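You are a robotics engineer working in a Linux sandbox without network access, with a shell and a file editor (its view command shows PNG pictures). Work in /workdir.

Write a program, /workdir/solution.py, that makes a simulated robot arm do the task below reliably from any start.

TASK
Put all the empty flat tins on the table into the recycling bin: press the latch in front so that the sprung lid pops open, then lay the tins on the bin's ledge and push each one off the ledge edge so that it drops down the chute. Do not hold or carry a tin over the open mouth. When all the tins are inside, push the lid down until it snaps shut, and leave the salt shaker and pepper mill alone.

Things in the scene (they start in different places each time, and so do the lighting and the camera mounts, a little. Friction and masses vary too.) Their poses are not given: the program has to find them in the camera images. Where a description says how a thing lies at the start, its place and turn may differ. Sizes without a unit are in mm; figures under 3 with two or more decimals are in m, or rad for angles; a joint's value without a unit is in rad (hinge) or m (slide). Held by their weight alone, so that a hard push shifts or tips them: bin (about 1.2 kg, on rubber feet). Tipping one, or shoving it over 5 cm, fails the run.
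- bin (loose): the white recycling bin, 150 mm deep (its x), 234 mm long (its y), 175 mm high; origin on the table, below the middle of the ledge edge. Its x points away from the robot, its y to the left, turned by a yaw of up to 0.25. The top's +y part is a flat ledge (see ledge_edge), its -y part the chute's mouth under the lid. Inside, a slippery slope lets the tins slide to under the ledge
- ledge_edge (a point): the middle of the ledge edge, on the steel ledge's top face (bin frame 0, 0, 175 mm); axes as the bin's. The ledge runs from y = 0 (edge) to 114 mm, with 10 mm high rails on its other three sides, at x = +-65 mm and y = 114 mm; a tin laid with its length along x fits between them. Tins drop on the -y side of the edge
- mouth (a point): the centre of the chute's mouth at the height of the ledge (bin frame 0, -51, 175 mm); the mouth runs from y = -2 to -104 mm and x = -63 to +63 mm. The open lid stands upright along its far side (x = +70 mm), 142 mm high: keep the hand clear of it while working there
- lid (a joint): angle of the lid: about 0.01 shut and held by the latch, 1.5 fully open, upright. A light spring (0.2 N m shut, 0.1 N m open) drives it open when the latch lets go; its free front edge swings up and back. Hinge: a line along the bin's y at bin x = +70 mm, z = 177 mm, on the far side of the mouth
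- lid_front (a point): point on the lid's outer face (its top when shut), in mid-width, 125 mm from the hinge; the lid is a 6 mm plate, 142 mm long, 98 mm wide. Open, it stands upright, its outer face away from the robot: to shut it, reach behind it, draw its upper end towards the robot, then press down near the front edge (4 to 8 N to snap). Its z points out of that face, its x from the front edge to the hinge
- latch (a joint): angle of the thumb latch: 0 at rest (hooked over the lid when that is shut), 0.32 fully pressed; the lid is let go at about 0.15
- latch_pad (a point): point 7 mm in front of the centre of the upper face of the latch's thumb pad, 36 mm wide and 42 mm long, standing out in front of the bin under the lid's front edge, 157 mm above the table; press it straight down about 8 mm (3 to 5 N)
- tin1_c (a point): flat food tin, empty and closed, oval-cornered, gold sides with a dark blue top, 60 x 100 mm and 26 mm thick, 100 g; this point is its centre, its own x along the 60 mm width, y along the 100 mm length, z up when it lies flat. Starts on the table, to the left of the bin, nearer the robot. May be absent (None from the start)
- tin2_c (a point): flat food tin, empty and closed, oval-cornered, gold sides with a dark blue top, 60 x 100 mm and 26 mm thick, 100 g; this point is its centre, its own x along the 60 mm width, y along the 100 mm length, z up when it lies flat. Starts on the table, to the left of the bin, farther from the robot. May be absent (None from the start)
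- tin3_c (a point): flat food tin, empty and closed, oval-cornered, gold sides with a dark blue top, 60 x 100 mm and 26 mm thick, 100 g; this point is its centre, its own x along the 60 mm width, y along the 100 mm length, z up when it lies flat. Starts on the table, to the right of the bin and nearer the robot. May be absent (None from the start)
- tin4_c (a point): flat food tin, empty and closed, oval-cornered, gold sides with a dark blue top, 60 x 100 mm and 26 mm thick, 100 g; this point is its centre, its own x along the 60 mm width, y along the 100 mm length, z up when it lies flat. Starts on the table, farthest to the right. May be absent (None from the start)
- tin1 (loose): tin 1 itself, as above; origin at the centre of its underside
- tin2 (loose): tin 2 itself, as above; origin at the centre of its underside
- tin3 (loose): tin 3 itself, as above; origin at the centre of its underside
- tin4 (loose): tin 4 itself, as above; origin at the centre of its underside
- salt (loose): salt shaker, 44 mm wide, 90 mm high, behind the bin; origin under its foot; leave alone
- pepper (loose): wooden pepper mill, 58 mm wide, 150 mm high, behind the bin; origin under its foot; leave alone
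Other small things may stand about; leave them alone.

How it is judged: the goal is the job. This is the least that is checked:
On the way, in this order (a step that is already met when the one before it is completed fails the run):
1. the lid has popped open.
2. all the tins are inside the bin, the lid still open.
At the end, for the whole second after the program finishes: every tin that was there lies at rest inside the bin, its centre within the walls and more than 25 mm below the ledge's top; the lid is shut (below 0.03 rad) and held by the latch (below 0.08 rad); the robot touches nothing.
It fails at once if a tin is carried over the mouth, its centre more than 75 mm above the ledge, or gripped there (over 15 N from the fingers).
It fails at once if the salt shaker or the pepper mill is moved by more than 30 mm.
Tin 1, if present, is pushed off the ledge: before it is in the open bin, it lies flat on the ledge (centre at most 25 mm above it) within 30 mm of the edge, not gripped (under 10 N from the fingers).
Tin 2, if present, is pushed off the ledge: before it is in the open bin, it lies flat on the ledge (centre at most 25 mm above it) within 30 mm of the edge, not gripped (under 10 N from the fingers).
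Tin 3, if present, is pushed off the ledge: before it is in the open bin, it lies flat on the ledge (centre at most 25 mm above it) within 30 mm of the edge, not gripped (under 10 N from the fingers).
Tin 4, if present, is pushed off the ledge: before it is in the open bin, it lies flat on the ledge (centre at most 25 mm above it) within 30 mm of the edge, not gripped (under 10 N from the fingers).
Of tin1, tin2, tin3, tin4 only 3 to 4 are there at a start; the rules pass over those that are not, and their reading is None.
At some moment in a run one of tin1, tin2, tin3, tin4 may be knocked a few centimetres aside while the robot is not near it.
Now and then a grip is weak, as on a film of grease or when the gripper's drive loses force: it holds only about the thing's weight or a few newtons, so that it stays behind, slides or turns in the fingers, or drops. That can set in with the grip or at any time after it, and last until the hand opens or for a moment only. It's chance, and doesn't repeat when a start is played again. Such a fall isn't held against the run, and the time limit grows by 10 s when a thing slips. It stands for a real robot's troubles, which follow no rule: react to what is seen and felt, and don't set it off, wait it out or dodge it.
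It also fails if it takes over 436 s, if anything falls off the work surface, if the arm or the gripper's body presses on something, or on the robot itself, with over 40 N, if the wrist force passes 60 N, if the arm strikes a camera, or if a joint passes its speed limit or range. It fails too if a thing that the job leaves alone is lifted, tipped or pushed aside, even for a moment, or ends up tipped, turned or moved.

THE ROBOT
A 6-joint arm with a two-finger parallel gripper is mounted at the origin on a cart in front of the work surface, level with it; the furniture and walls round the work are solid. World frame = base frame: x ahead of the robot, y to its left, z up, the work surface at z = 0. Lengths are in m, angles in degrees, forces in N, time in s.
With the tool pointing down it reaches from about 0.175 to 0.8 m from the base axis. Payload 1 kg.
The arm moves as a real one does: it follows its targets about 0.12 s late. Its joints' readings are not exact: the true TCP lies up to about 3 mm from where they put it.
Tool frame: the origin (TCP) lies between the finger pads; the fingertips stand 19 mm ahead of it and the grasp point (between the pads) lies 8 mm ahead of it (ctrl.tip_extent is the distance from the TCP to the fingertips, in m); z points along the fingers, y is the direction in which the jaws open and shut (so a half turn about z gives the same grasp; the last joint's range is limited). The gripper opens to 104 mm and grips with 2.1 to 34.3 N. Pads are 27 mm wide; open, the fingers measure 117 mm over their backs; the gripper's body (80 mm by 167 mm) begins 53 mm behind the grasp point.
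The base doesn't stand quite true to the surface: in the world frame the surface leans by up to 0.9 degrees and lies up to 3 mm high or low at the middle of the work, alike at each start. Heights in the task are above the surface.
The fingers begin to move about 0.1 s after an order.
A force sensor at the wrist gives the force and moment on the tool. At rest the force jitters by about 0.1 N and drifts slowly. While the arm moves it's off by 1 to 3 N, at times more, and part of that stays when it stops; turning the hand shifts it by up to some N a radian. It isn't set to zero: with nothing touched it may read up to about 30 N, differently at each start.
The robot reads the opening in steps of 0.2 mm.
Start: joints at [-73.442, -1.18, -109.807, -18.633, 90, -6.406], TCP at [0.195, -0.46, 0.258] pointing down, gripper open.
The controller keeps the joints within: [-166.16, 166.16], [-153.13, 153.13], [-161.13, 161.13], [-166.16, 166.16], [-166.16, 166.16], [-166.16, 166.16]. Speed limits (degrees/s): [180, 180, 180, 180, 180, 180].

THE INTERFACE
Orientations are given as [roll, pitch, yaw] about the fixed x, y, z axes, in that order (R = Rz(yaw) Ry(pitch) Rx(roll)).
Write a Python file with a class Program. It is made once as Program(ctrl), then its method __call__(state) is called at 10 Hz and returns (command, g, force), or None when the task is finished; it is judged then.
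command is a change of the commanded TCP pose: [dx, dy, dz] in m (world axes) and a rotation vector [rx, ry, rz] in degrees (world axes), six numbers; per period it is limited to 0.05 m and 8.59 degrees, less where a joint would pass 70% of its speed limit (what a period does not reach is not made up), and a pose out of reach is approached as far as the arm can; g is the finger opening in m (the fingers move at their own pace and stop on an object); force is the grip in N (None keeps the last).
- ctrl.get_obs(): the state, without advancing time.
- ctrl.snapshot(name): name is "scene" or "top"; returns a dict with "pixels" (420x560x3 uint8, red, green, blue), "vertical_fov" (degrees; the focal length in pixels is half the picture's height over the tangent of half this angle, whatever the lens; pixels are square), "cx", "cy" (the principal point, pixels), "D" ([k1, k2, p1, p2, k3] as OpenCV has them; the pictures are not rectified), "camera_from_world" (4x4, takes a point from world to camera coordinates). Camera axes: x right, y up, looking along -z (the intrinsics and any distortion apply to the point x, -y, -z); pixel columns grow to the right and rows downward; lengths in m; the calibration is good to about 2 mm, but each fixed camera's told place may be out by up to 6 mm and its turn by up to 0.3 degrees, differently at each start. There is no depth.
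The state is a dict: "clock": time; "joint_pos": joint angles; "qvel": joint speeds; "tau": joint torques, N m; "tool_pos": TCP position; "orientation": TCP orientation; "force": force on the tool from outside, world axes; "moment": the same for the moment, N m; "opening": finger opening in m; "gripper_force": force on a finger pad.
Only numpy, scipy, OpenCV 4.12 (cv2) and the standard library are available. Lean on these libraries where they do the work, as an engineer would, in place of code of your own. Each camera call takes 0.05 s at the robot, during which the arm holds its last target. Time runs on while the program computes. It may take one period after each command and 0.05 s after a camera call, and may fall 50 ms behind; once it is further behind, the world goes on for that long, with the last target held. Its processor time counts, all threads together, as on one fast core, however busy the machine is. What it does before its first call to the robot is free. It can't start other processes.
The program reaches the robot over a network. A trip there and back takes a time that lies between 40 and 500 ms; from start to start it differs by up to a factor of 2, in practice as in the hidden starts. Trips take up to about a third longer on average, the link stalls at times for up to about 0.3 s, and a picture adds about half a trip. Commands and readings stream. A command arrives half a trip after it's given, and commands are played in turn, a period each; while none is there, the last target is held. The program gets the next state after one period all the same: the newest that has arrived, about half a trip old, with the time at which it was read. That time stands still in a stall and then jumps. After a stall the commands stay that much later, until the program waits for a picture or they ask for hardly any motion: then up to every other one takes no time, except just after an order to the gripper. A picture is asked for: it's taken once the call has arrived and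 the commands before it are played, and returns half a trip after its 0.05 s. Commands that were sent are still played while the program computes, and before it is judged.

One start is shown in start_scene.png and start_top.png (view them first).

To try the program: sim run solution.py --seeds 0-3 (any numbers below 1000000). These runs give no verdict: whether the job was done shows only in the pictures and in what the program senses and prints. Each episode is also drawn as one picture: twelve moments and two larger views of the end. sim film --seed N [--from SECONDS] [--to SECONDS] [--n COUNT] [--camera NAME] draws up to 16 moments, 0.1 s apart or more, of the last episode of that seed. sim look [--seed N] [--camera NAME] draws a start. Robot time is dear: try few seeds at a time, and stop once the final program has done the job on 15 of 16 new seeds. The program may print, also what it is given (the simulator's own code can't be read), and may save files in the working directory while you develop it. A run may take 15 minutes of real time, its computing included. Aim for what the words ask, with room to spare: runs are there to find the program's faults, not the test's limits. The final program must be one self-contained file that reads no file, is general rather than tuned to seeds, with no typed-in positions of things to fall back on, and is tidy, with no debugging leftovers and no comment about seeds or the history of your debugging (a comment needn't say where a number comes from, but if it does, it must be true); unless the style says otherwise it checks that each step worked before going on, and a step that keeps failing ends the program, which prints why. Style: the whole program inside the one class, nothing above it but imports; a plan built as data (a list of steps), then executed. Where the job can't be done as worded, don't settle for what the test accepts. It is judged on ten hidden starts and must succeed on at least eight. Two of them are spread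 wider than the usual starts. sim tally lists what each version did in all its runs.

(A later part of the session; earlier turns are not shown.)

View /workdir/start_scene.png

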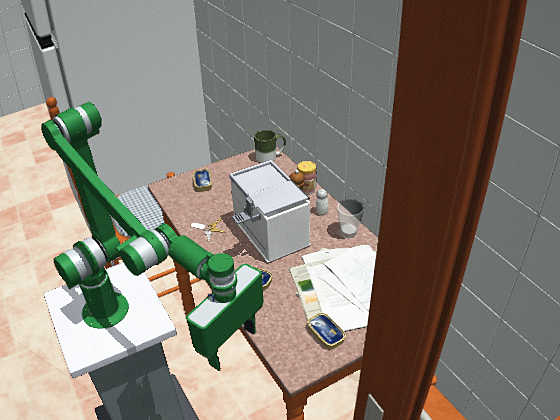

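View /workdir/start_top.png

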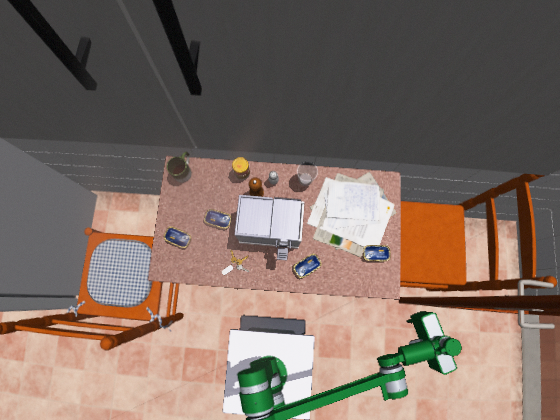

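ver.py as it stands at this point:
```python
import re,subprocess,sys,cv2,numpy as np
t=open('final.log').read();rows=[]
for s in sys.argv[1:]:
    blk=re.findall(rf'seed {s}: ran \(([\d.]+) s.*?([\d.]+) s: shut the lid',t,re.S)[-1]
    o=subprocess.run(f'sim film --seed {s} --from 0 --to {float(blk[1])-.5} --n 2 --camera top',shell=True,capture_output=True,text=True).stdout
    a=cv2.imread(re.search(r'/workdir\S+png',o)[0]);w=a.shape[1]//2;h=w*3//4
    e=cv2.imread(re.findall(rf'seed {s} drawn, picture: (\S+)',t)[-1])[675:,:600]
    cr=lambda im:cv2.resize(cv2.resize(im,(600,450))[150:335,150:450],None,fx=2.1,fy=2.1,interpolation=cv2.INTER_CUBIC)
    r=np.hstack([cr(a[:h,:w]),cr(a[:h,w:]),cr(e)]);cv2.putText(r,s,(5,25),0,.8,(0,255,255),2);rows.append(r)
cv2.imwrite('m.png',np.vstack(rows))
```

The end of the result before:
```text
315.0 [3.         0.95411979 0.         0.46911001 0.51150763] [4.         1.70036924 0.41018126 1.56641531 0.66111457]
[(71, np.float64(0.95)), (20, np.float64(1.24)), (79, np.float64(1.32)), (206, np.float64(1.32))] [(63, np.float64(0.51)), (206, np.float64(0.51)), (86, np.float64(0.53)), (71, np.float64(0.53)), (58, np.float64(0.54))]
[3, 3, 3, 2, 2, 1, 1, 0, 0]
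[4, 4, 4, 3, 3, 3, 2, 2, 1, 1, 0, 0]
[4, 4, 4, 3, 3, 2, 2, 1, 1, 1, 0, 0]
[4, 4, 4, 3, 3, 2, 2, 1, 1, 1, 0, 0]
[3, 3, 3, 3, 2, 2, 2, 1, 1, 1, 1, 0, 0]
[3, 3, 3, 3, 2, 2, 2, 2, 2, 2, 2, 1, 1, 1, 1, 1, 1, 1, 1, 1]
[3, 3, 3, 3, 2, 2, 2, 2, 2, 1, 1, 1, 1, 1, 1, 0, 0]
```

```bash
cd /workdir; md5sum solution.py; mv final.log old_final.log; for r in 205,206,300,301 302-305; do sim run solution.py --seeds $r >> final.log; done; grep -vE "s: (lay|push|open|find|shut).*[a-z]$|printed|drawn" final.log
```

```text
6a3e46f1c262e6b03b905a6e4aaa70cc  solution.py
seed 205: ran (155.4 s, 1.77 s of it while the program computed)
  peaks (forces smoothed over 0.04 s; joint_speed as a share of its limit): {'wrist_N': 16.91, 'joint_speed': 0.4}
    done: no tin is left in sight and the lid is shut
seed 206: ran (168.58 s, 2.31 s of it while the program computed)
  peaks (forces smoothed over 0.04 s; joint_speed as a share of its limit): {'wrist_N': 16.77, 'joint_speed': 0.43}
    done: no tin is left in sight and the lid is shut
seed 300: ran (151.62 s, 2.33 s of it while the program computed)
  peaks (forces smoothed over 0.04 s; joint_speed as a share of its limit): {'wrist_N': 17.31, 'joint_speed': 0.52}
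    done: no tin is left in sight and the lid is shut
seed 301: ran (168.87 s, 1.81 s of it while the program computed)
  peaks (forces smoothed over 0.04 s; joint_speed as a share of its limit): {'wrist_N': 16.34, 'joint_speed': 0.49}
    done: no tin is left in sight and the lid is shut
4 run
seed 302: ran (207.99 s, 2.98 s of it while the program computed)
  peaks (forces smoothed over 0.04 s; joint_speed as a share of its limit): {'wrist_N': 17.83, 'joint_speed': 0.48}
             no room to grasp the tin: dragging it clear
    156.2 s: lay tin 4 of 4 on the ledge (try 2)
    done: no tin is left in sight and the lid is shut
seed 303: ran (239.53 s, 2.96 s of it while the program computed)
  peaks (forces smoothed over 0.04 s; joint_speed as a share of its limit): {'wrist_N': 17.87, 'joint_speed': 0.41}
             no room to grasp the tin: dragging it clear
    180.5 s: lay tin 4 of 4 on the ledge (try 2)
    done: no tin is left in sight and the lid is shut
seed 304: ran (196.43 s, 3.83 s of it while the program computed)
  peaks (forces smoothed over 0.04 s; joint_speed as a share of its limit): {'wrist_N': 17.24, 'joint_speed': 0.45}
    done: no tin is left in sight and the lid is shut
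seed 305: ran (161.27 s, 2.44 s of it while the program computed)
  peaks (forces smoothed over 0.04 s; joint_speed as a share of its limit): {'wrist_N': 16.94, 'joint_speed': 0.47}
    done: no tin is left in sight and the lid is shut
4 run
```

```bash
cd /workdir; for r in 306-309 310-312 313-315; do sim run solution.py --seeds $r >> final.log; done; sed -n '/^seed 306: ran/,$p' final.log | grep -vE "s: (lay|push|open|find|shut).*[a-z]$|printed|drawn"
```

```text
seed 306: ran (169.77 s, 1.84 s of it while the program computed)
  peaks (forces smoothed over 0.04 s; joint_speed as a share of its limit): {'wrist_N': 16.4, 'joint_speed': 0.44}
    done: no tin is left in sight and the lid is shut
seed 307: ran (189.57 s, 2.37 s of it while the program computed)
  peaks (forces smoothed over 0.04 s; joint_speed as a share of its limit): {'wrist_N': 17.92, 'joint_speed': 0.41}
             no room to grasp the tin: dragging it clear
    129.4 s: lay tin 3 of 3 on the ledge (try 2)
    done: no tin is left in sight and the lid is shut
seed 308: ran (157.08 s, 2.11 s of it while the program computed)
  peaks (forces smoothed over 0.04 s; joint_speed as a share of its limit): {'wrist_N': 15.81, 'joint_speed': 0.46}
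    done: no tin is left in sight and the lid is shut
seed 309: ran (175.67 s, 2.31 s of it while the program computed)
  peaks (forces smoothed over 0.04 s; joint_speed as a share of its limit): {'wrist_N': 17.25, 'joint_speed': 0.44}
     46.5 s: lay tin 1 of 3 on the ledge (try 2)
    done: no tin is left in sight and the lid is shut
4 run
seed 310: ran (208.54 s, 4.62 s of it while the program computed)
  peaks (forces smoothed over 0.04 s; joint_speed as a share of its limit): {'wrist_N': 16.42, 'joint_speed': 0.45}
    done: no tin is left in sight and the lid is shut
seed 311: ran (197.84 s, 3.6 s of it while the program computed)
  peaks (forces smoothed over 0.04 s; joint_speed as a share of its limit): {'wrist_N': 17.56, 'joint_speed': 0.44}
     51.8 s: lay tin 1 of 3 on the ledge (try 2)
    done: no tin is left in sight and the lid is shut
seed 312: ran (177.57 s, 3.07 s of it while the program computed)
  peaks (forces smoothed over 0.04 s; joint_speed as a share of its limit): {'wrist_N': 17.29, 'joint_speed': 0.49}
    done: no tin is left in sight and the lid is shut
3 run
seed 313: ran (234.43 s, 4.09 s of it while the program computed)
  peaks (forces smoothed over 0.04 s; joint_speed as a share of its limit): {'wrist_N': 17.39, 'joint_speed': 0.54}
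             the grip is weak
     41.6 s: lay tin 1 of 4 on the ledge (try 2)
    done: no tin is left in sight and the lid is shut
seed 314: ran (220.75 s, 2.59 s of it while the program computed)
  peaks (forces smoothed over 0.04 s; joint_speed as a share of its limit): {'wrist_N': 21.72, 'joint_speed': 0.43}
             a finger met something on the way down
    127.9 s: lay tin 3 of 3 on the ledge (try 2)
             no room to grasp the tin: dragging it clear
    149.1 s: lay tin 3 of 3 on the ledge (try 3)
    done: no tin is left in sight and the lid is shut
seed 315: ran (220.22 s, 3.25 s of it while the program computed)
  peaks (forces smoothed over 0.04 s; joint_speed as a share of its limit): {'wrist_N': 22.52, 'joint_speed': 0.45}
             a finger met something on the way down
    109.3 s: lay tin 3 of 4 on the ledge (try 2)
             no room to grasp the tin: dragging it clear
    166.2 s: lay tin 4 of 4 on the ledge (try 2)
    done: no tin is left in sight and the lid is shut
3 run
```

```bash
cd /workdir; sed -i 's/fx=2.1,fy=2.1/fx=1.55,fy=1.55/' ver.py; python3 ver.py 300 301 302 303 304 305 306 307; cp m.png va.png; python3 ver.py 308 309 310 311 312 313 314 315; cp m.png vb.png; md5sum solution.py; sim tally
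```

View /workdir/va.png

View /workdir/vb.png

```text
6a3e46f1c262e6b03b905a6e4aaa70cc  solution.py
version 1, probe.py: 2 runs, on seeds 0-1; peak wrist force 0 N, highest fall 0 mm, largest shift of a thing to be left alone 0 mm
version 2, probe.py: 18 runs, on seeds 0-15,205-206; peak wrist force 0 N, highest fall 0 mm, largest shift of a thing to be left alone 0 mm
version 3, ex1.py: 1 runs, on seeds 0; peak wrist force 28 N, highest fall 0 mm, largest shift of a thing to be left alone 0 mm
version 4, dev.py: 1 runs, on seeds 0; peak wrist force 13 N, highest fall 69 mm, largest shift of a thing to be left alone 0 mm
version 5, dev.py: 3 runs, on seeds 2,4,9; peak wrist force 19 N, highest fall 76 mm, largest shift of a thing to be left alone 0 mm
version 6, dev.py: 3 runs, on seeds 6,8,11; peak wrist force 22 N, highest fall 82 mm, largest shift of a thing to be left alone 0 mm
version 7, dev.py: 1 runs, on seeds 5; peak wrist force 19 N, highest fall 0 mm, largest shift of a thing to be left alone 0 mm
version 8, dev.py: 2 runs, on seeds 8,11; peak wrist force 22 N, highest fall 88 mm, largest shift of a thing to be left alone 0 mm
version 9, solution.py: 8 runs, on seeds 100-107; peak wrist force 18 N, highest fall 82 mm, largest shift of a thing to be left alone 0 mm
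version 10, solution.py: 12 runs, on seeds 105,200-210; peak wrist force 18 N, highest fall 82 mm, largest shift of a thing to be left alone 0 mm
version 11, probe.py: 72 runs, on seeds 16-87; peak wrist force 0 N, highest fall 0 mm, largest shift of a thing to be left alone 0 mm
version 12, solution.py as it stands: 18 runs, on seeds 205-206,300-315; peak wrist force 22 N, highest fall 81 mm, largest shift of a thing to be left alone 0 mm
```

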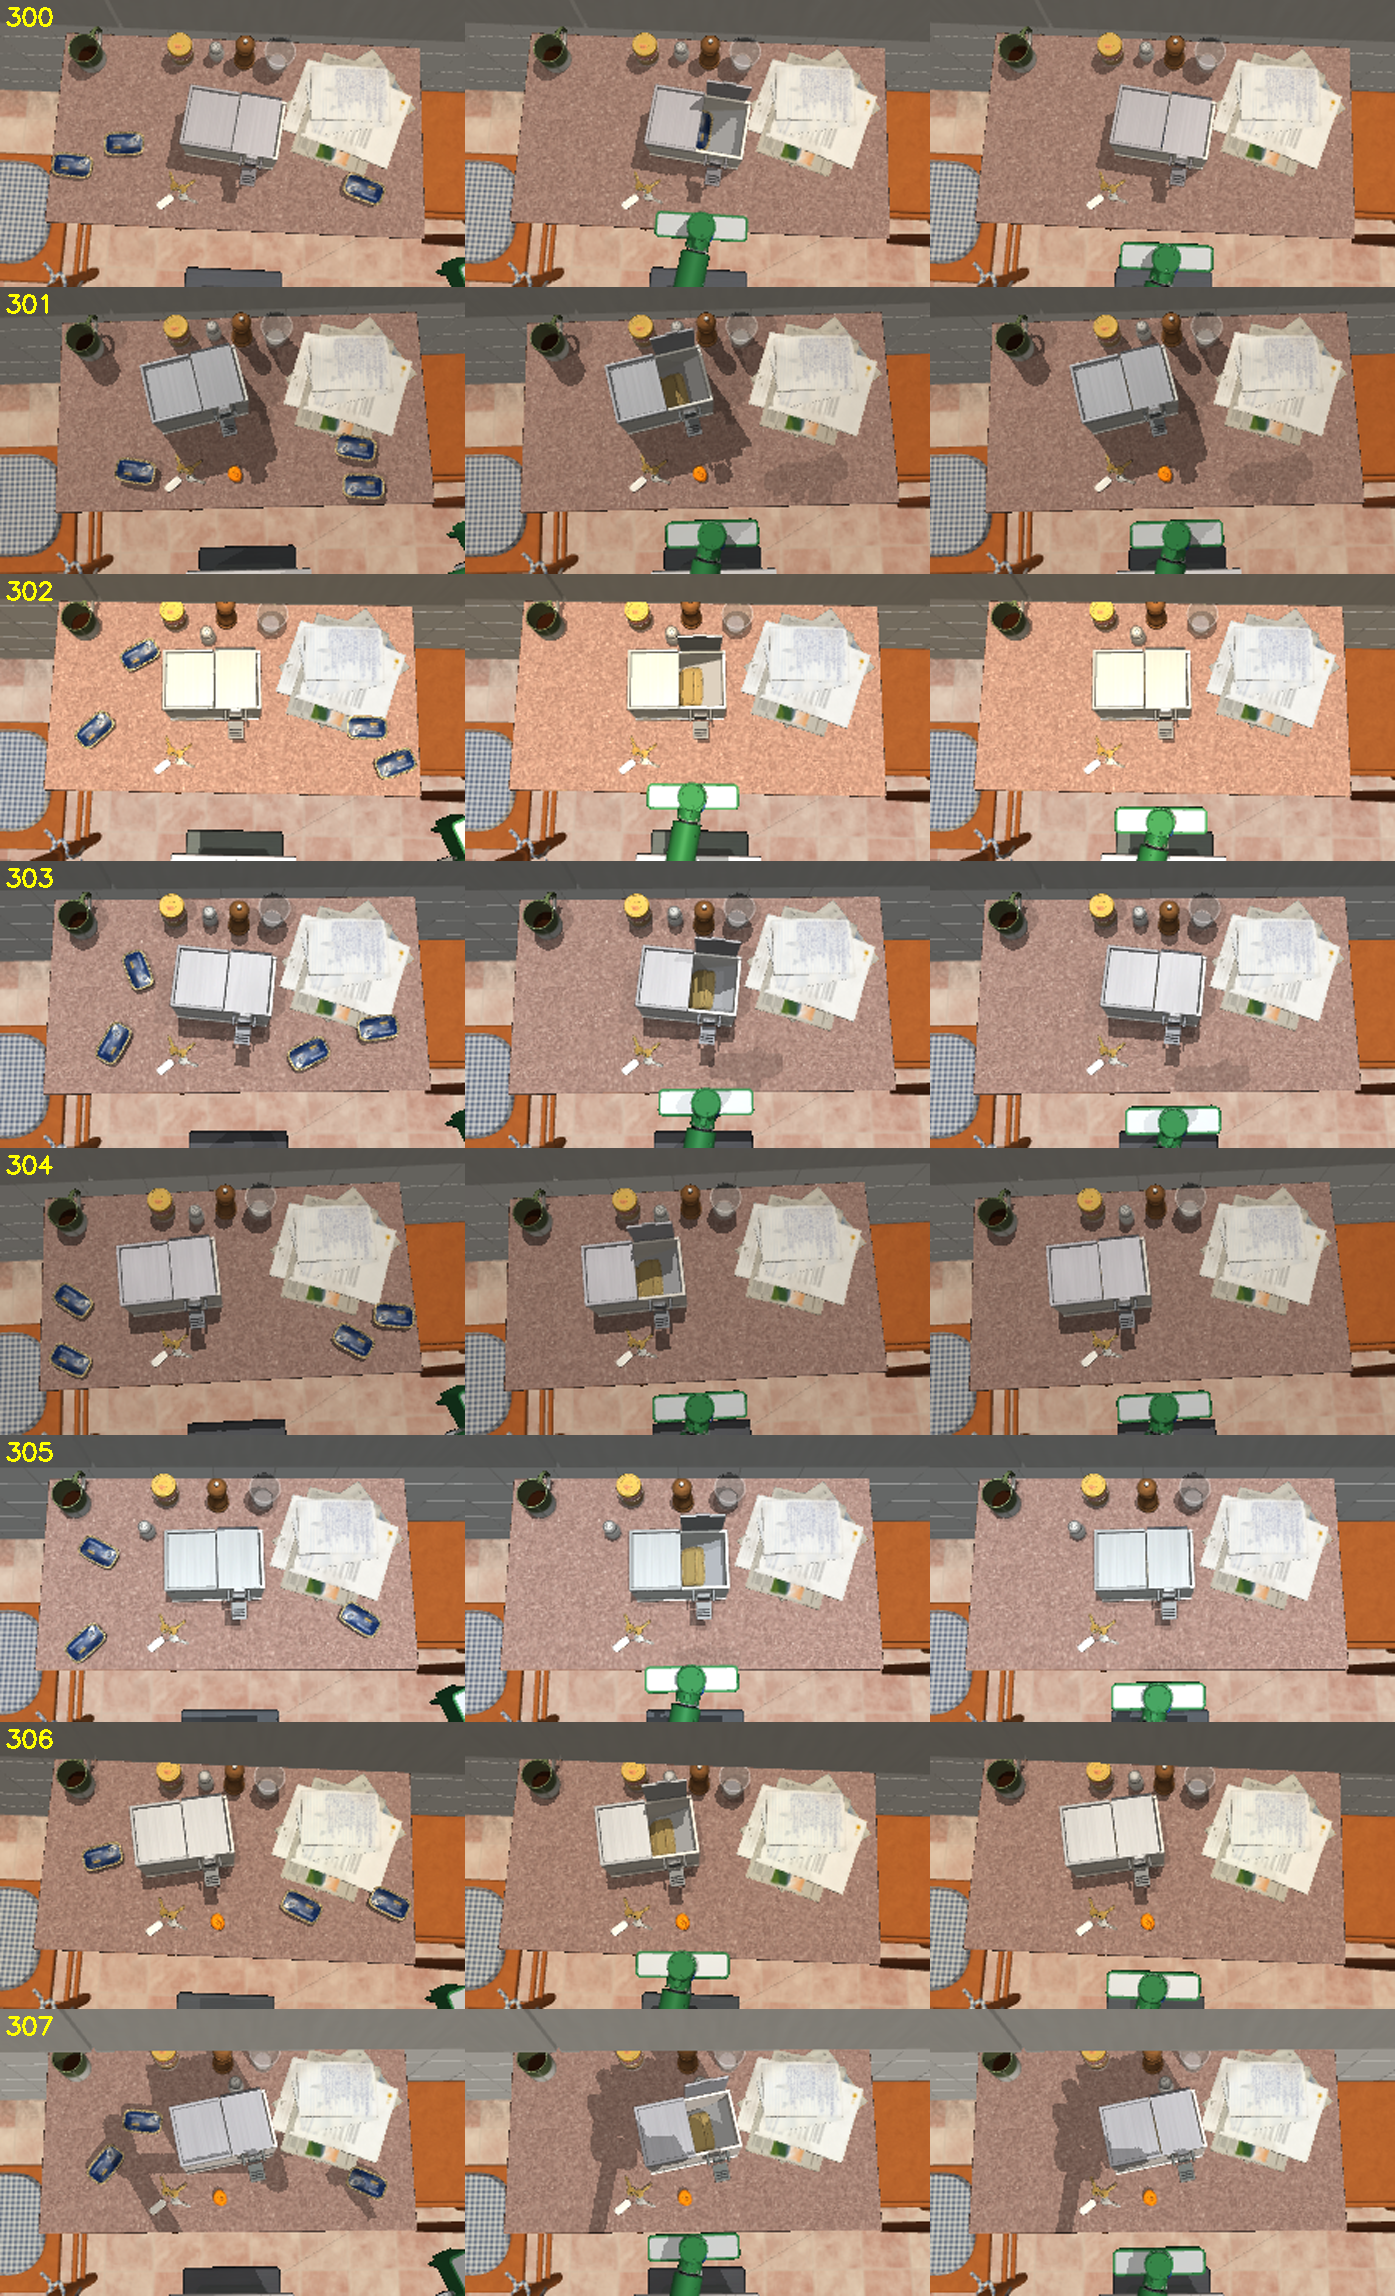

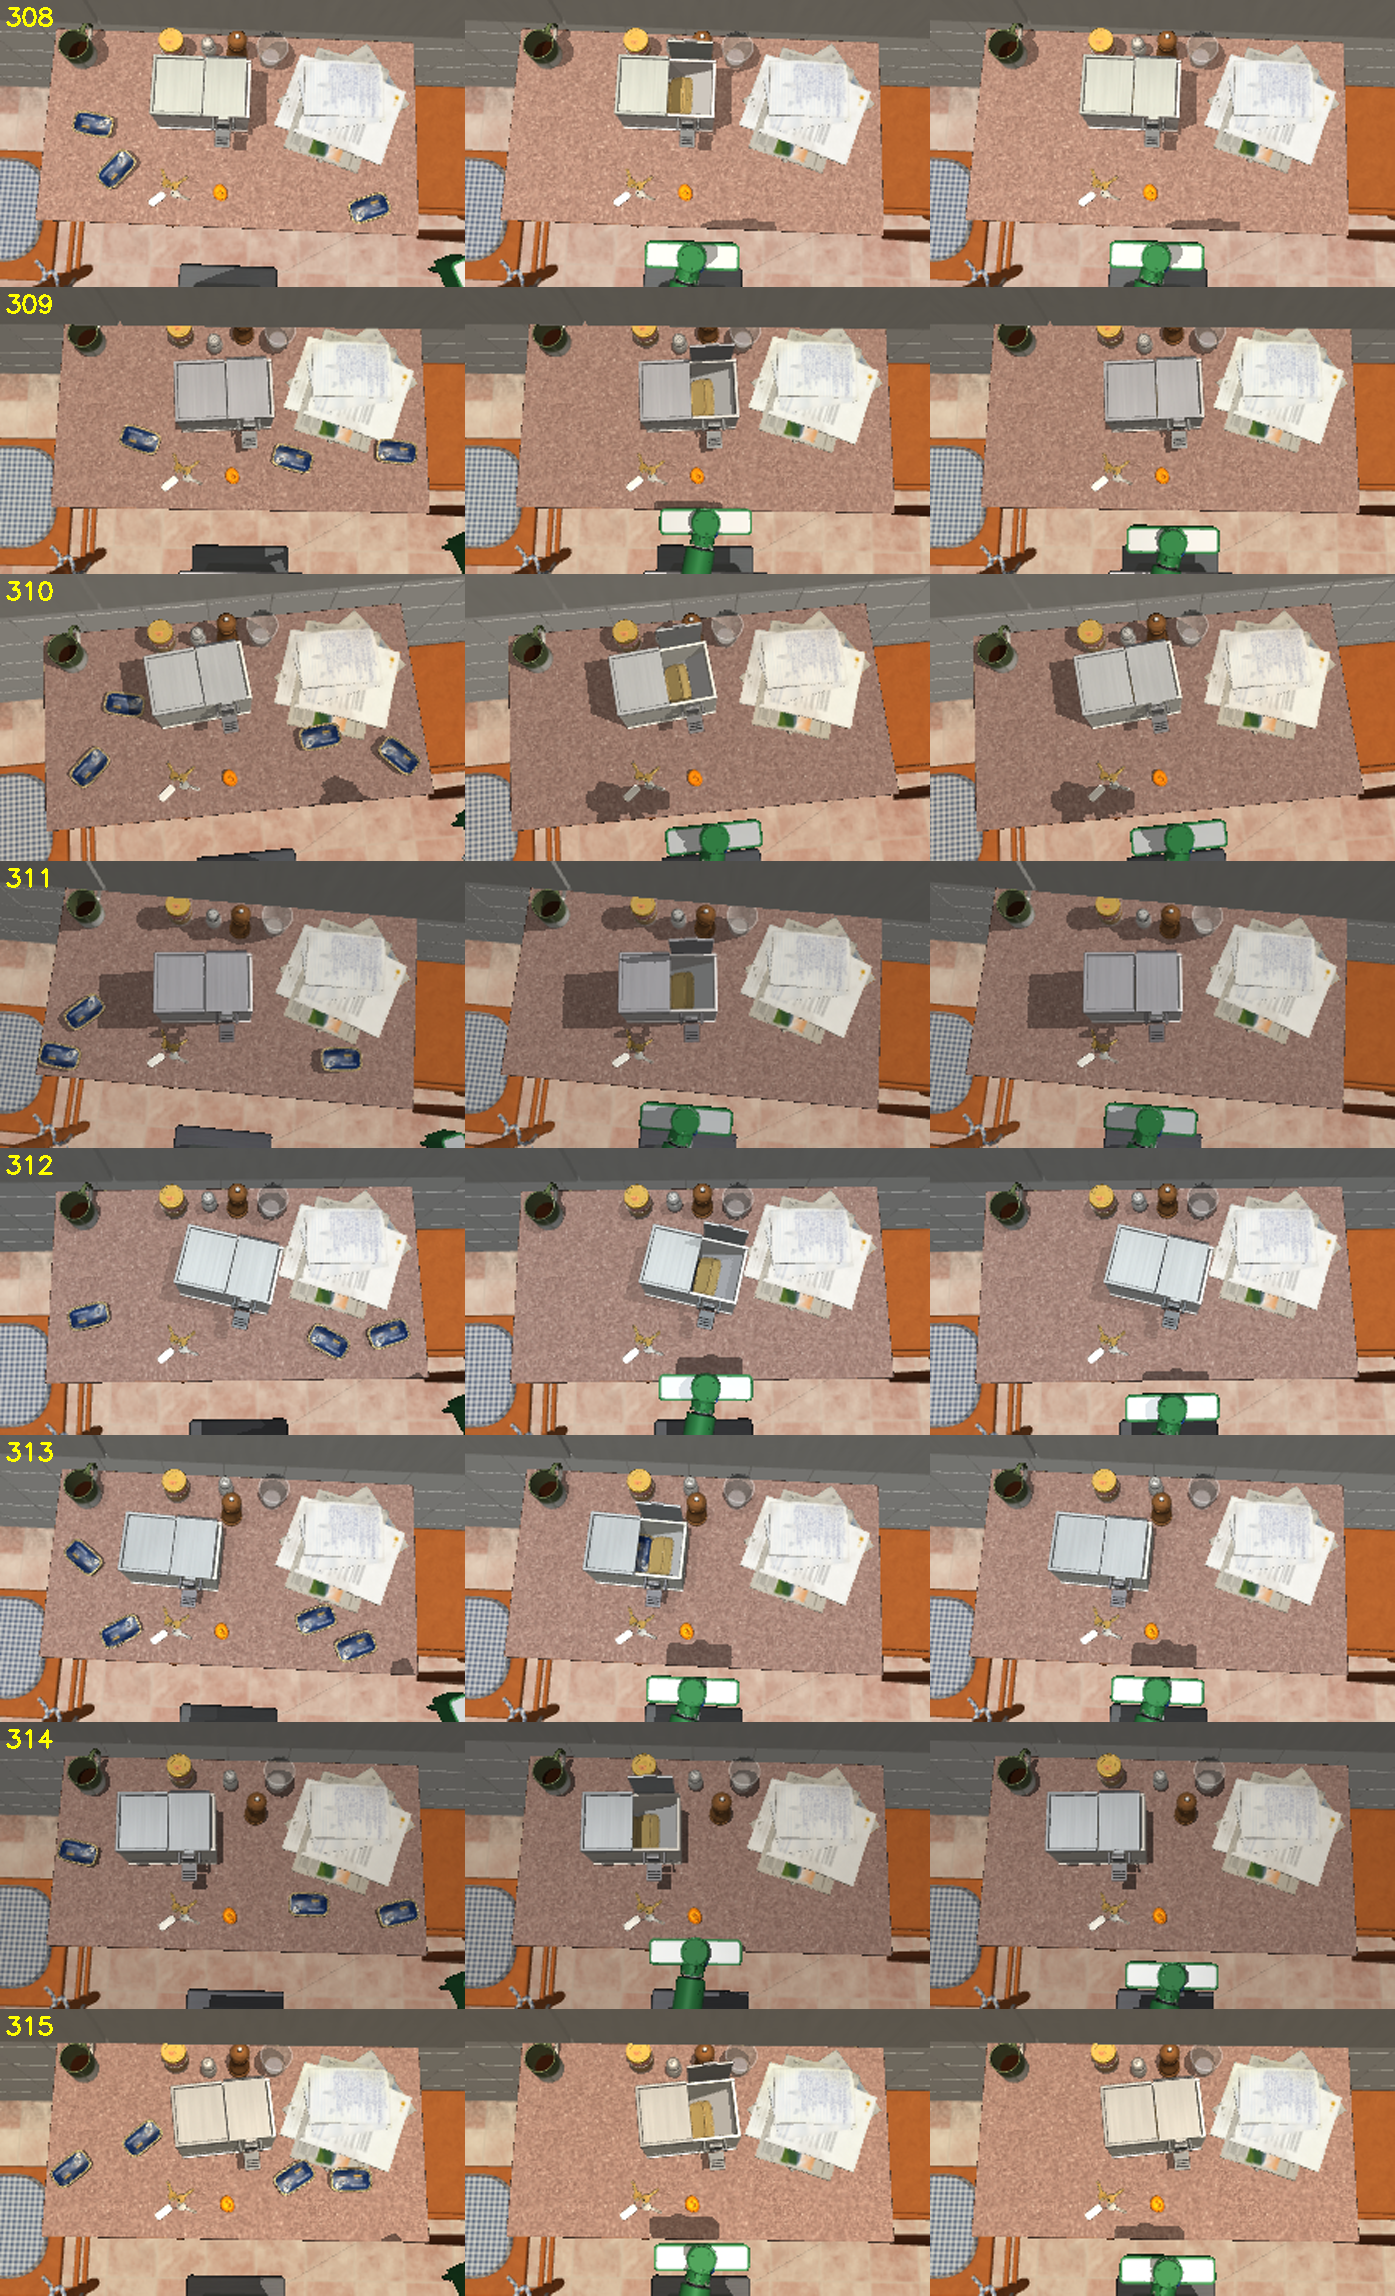

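```bash
cd /workdir; grep -nEi "seed|LOG\.|pickle|open\(|TODO|debug" solution.py; grep -nE "^[^ ]" solution.py; grep -n "# " solution.py | cut -c1-150; mkdir -p dev && mv $(ls | grep -vE "^(solution.py|start_.*png|pics|dev)$") dev/; ls; md5sum solution.py
```

```text
100:        return plan + [("shut the lid", self.shut_lid, lambda: not self.lid_is_open())]
802:    def lid_is_open(self):
1:import itertools
3:import cv2
4:import numpy as np
5:from scipy.ndimage import map_coordinates
6:from scipy.optimize import least_squares, minimize
7:from scipy.spatial.transform import Rotation
10:class Program:
25:    # The surface's height at the base and its two slopes, measured by touching it.
28:    # Robot; heights are above the fingertips.
30:    PLATE_HALF, PLATE_HEIGHT = (0.0185, 0.079), 0.165  # the white plate on top of the hand
35:    TRAVEL_Z = 0.27  # the hand's body passes over the open lid
36:    PARK = (0.26, 0.0, TRAVEL_Z, 0.0)  # hides nothing on the table from the top camera
39:    # Things; places are in the bin's frame.
45:    LAY_Y = 0.047  # leaves room for the fingers between the tin and the end rail
46:    LANE_X = -0.15  # tins pass the mouth this far in front of it
47:    BIN_BLOCKS = (  # x range, y range, height
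52:        (-0.100, -0.065, -0.080, -0.022, 0.195),  # latch
53:        (-0.139, -0.095, -0.069, -0.033, 0.160),  # its pad
54:        (0.056, 0.080, -0.102, -0.002, 0.320),  # open lid
57:    # Bird's-eye maps cover the arm's reach.
64:        self.untouched = None  # the state when the hand last rested in free space
71:        self.snags = []  # unseen obstacles that a finger met beside a tin
79:    # ------------------------------------------------------------------ plan
118:    # --------------------------------------------------------------- actions
264:    # ---------------------------------------------------------------- motion
369:    # -------------------------------------------------------------- geometry
424:    # -------------------------------------------------------- grasp planning
449:        for angle in np.radians([-70, -35, 0, 35, 70]):  # the undersides of the wrist's two cylinders
538:    # ---------------------------------------------------------------- camera
602:    # ------------------------------------------------------------ perception
665:        edges = [  # image, points on the edge, their height, step towards the image's lower values, weight
791:        # A broad bright patch is a pile of paper: low, and only a sheet thick at its margins.
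795:        # Any other broad patch lies beyond the table's edge.
798:        # What stands behind the bin may be as tall as the pepper mill.
dev
pics
solution.py
start_scene.png
start_top.png
6a3e46f1c262e6b03b905a6e4aaa70cc  solution.py
```

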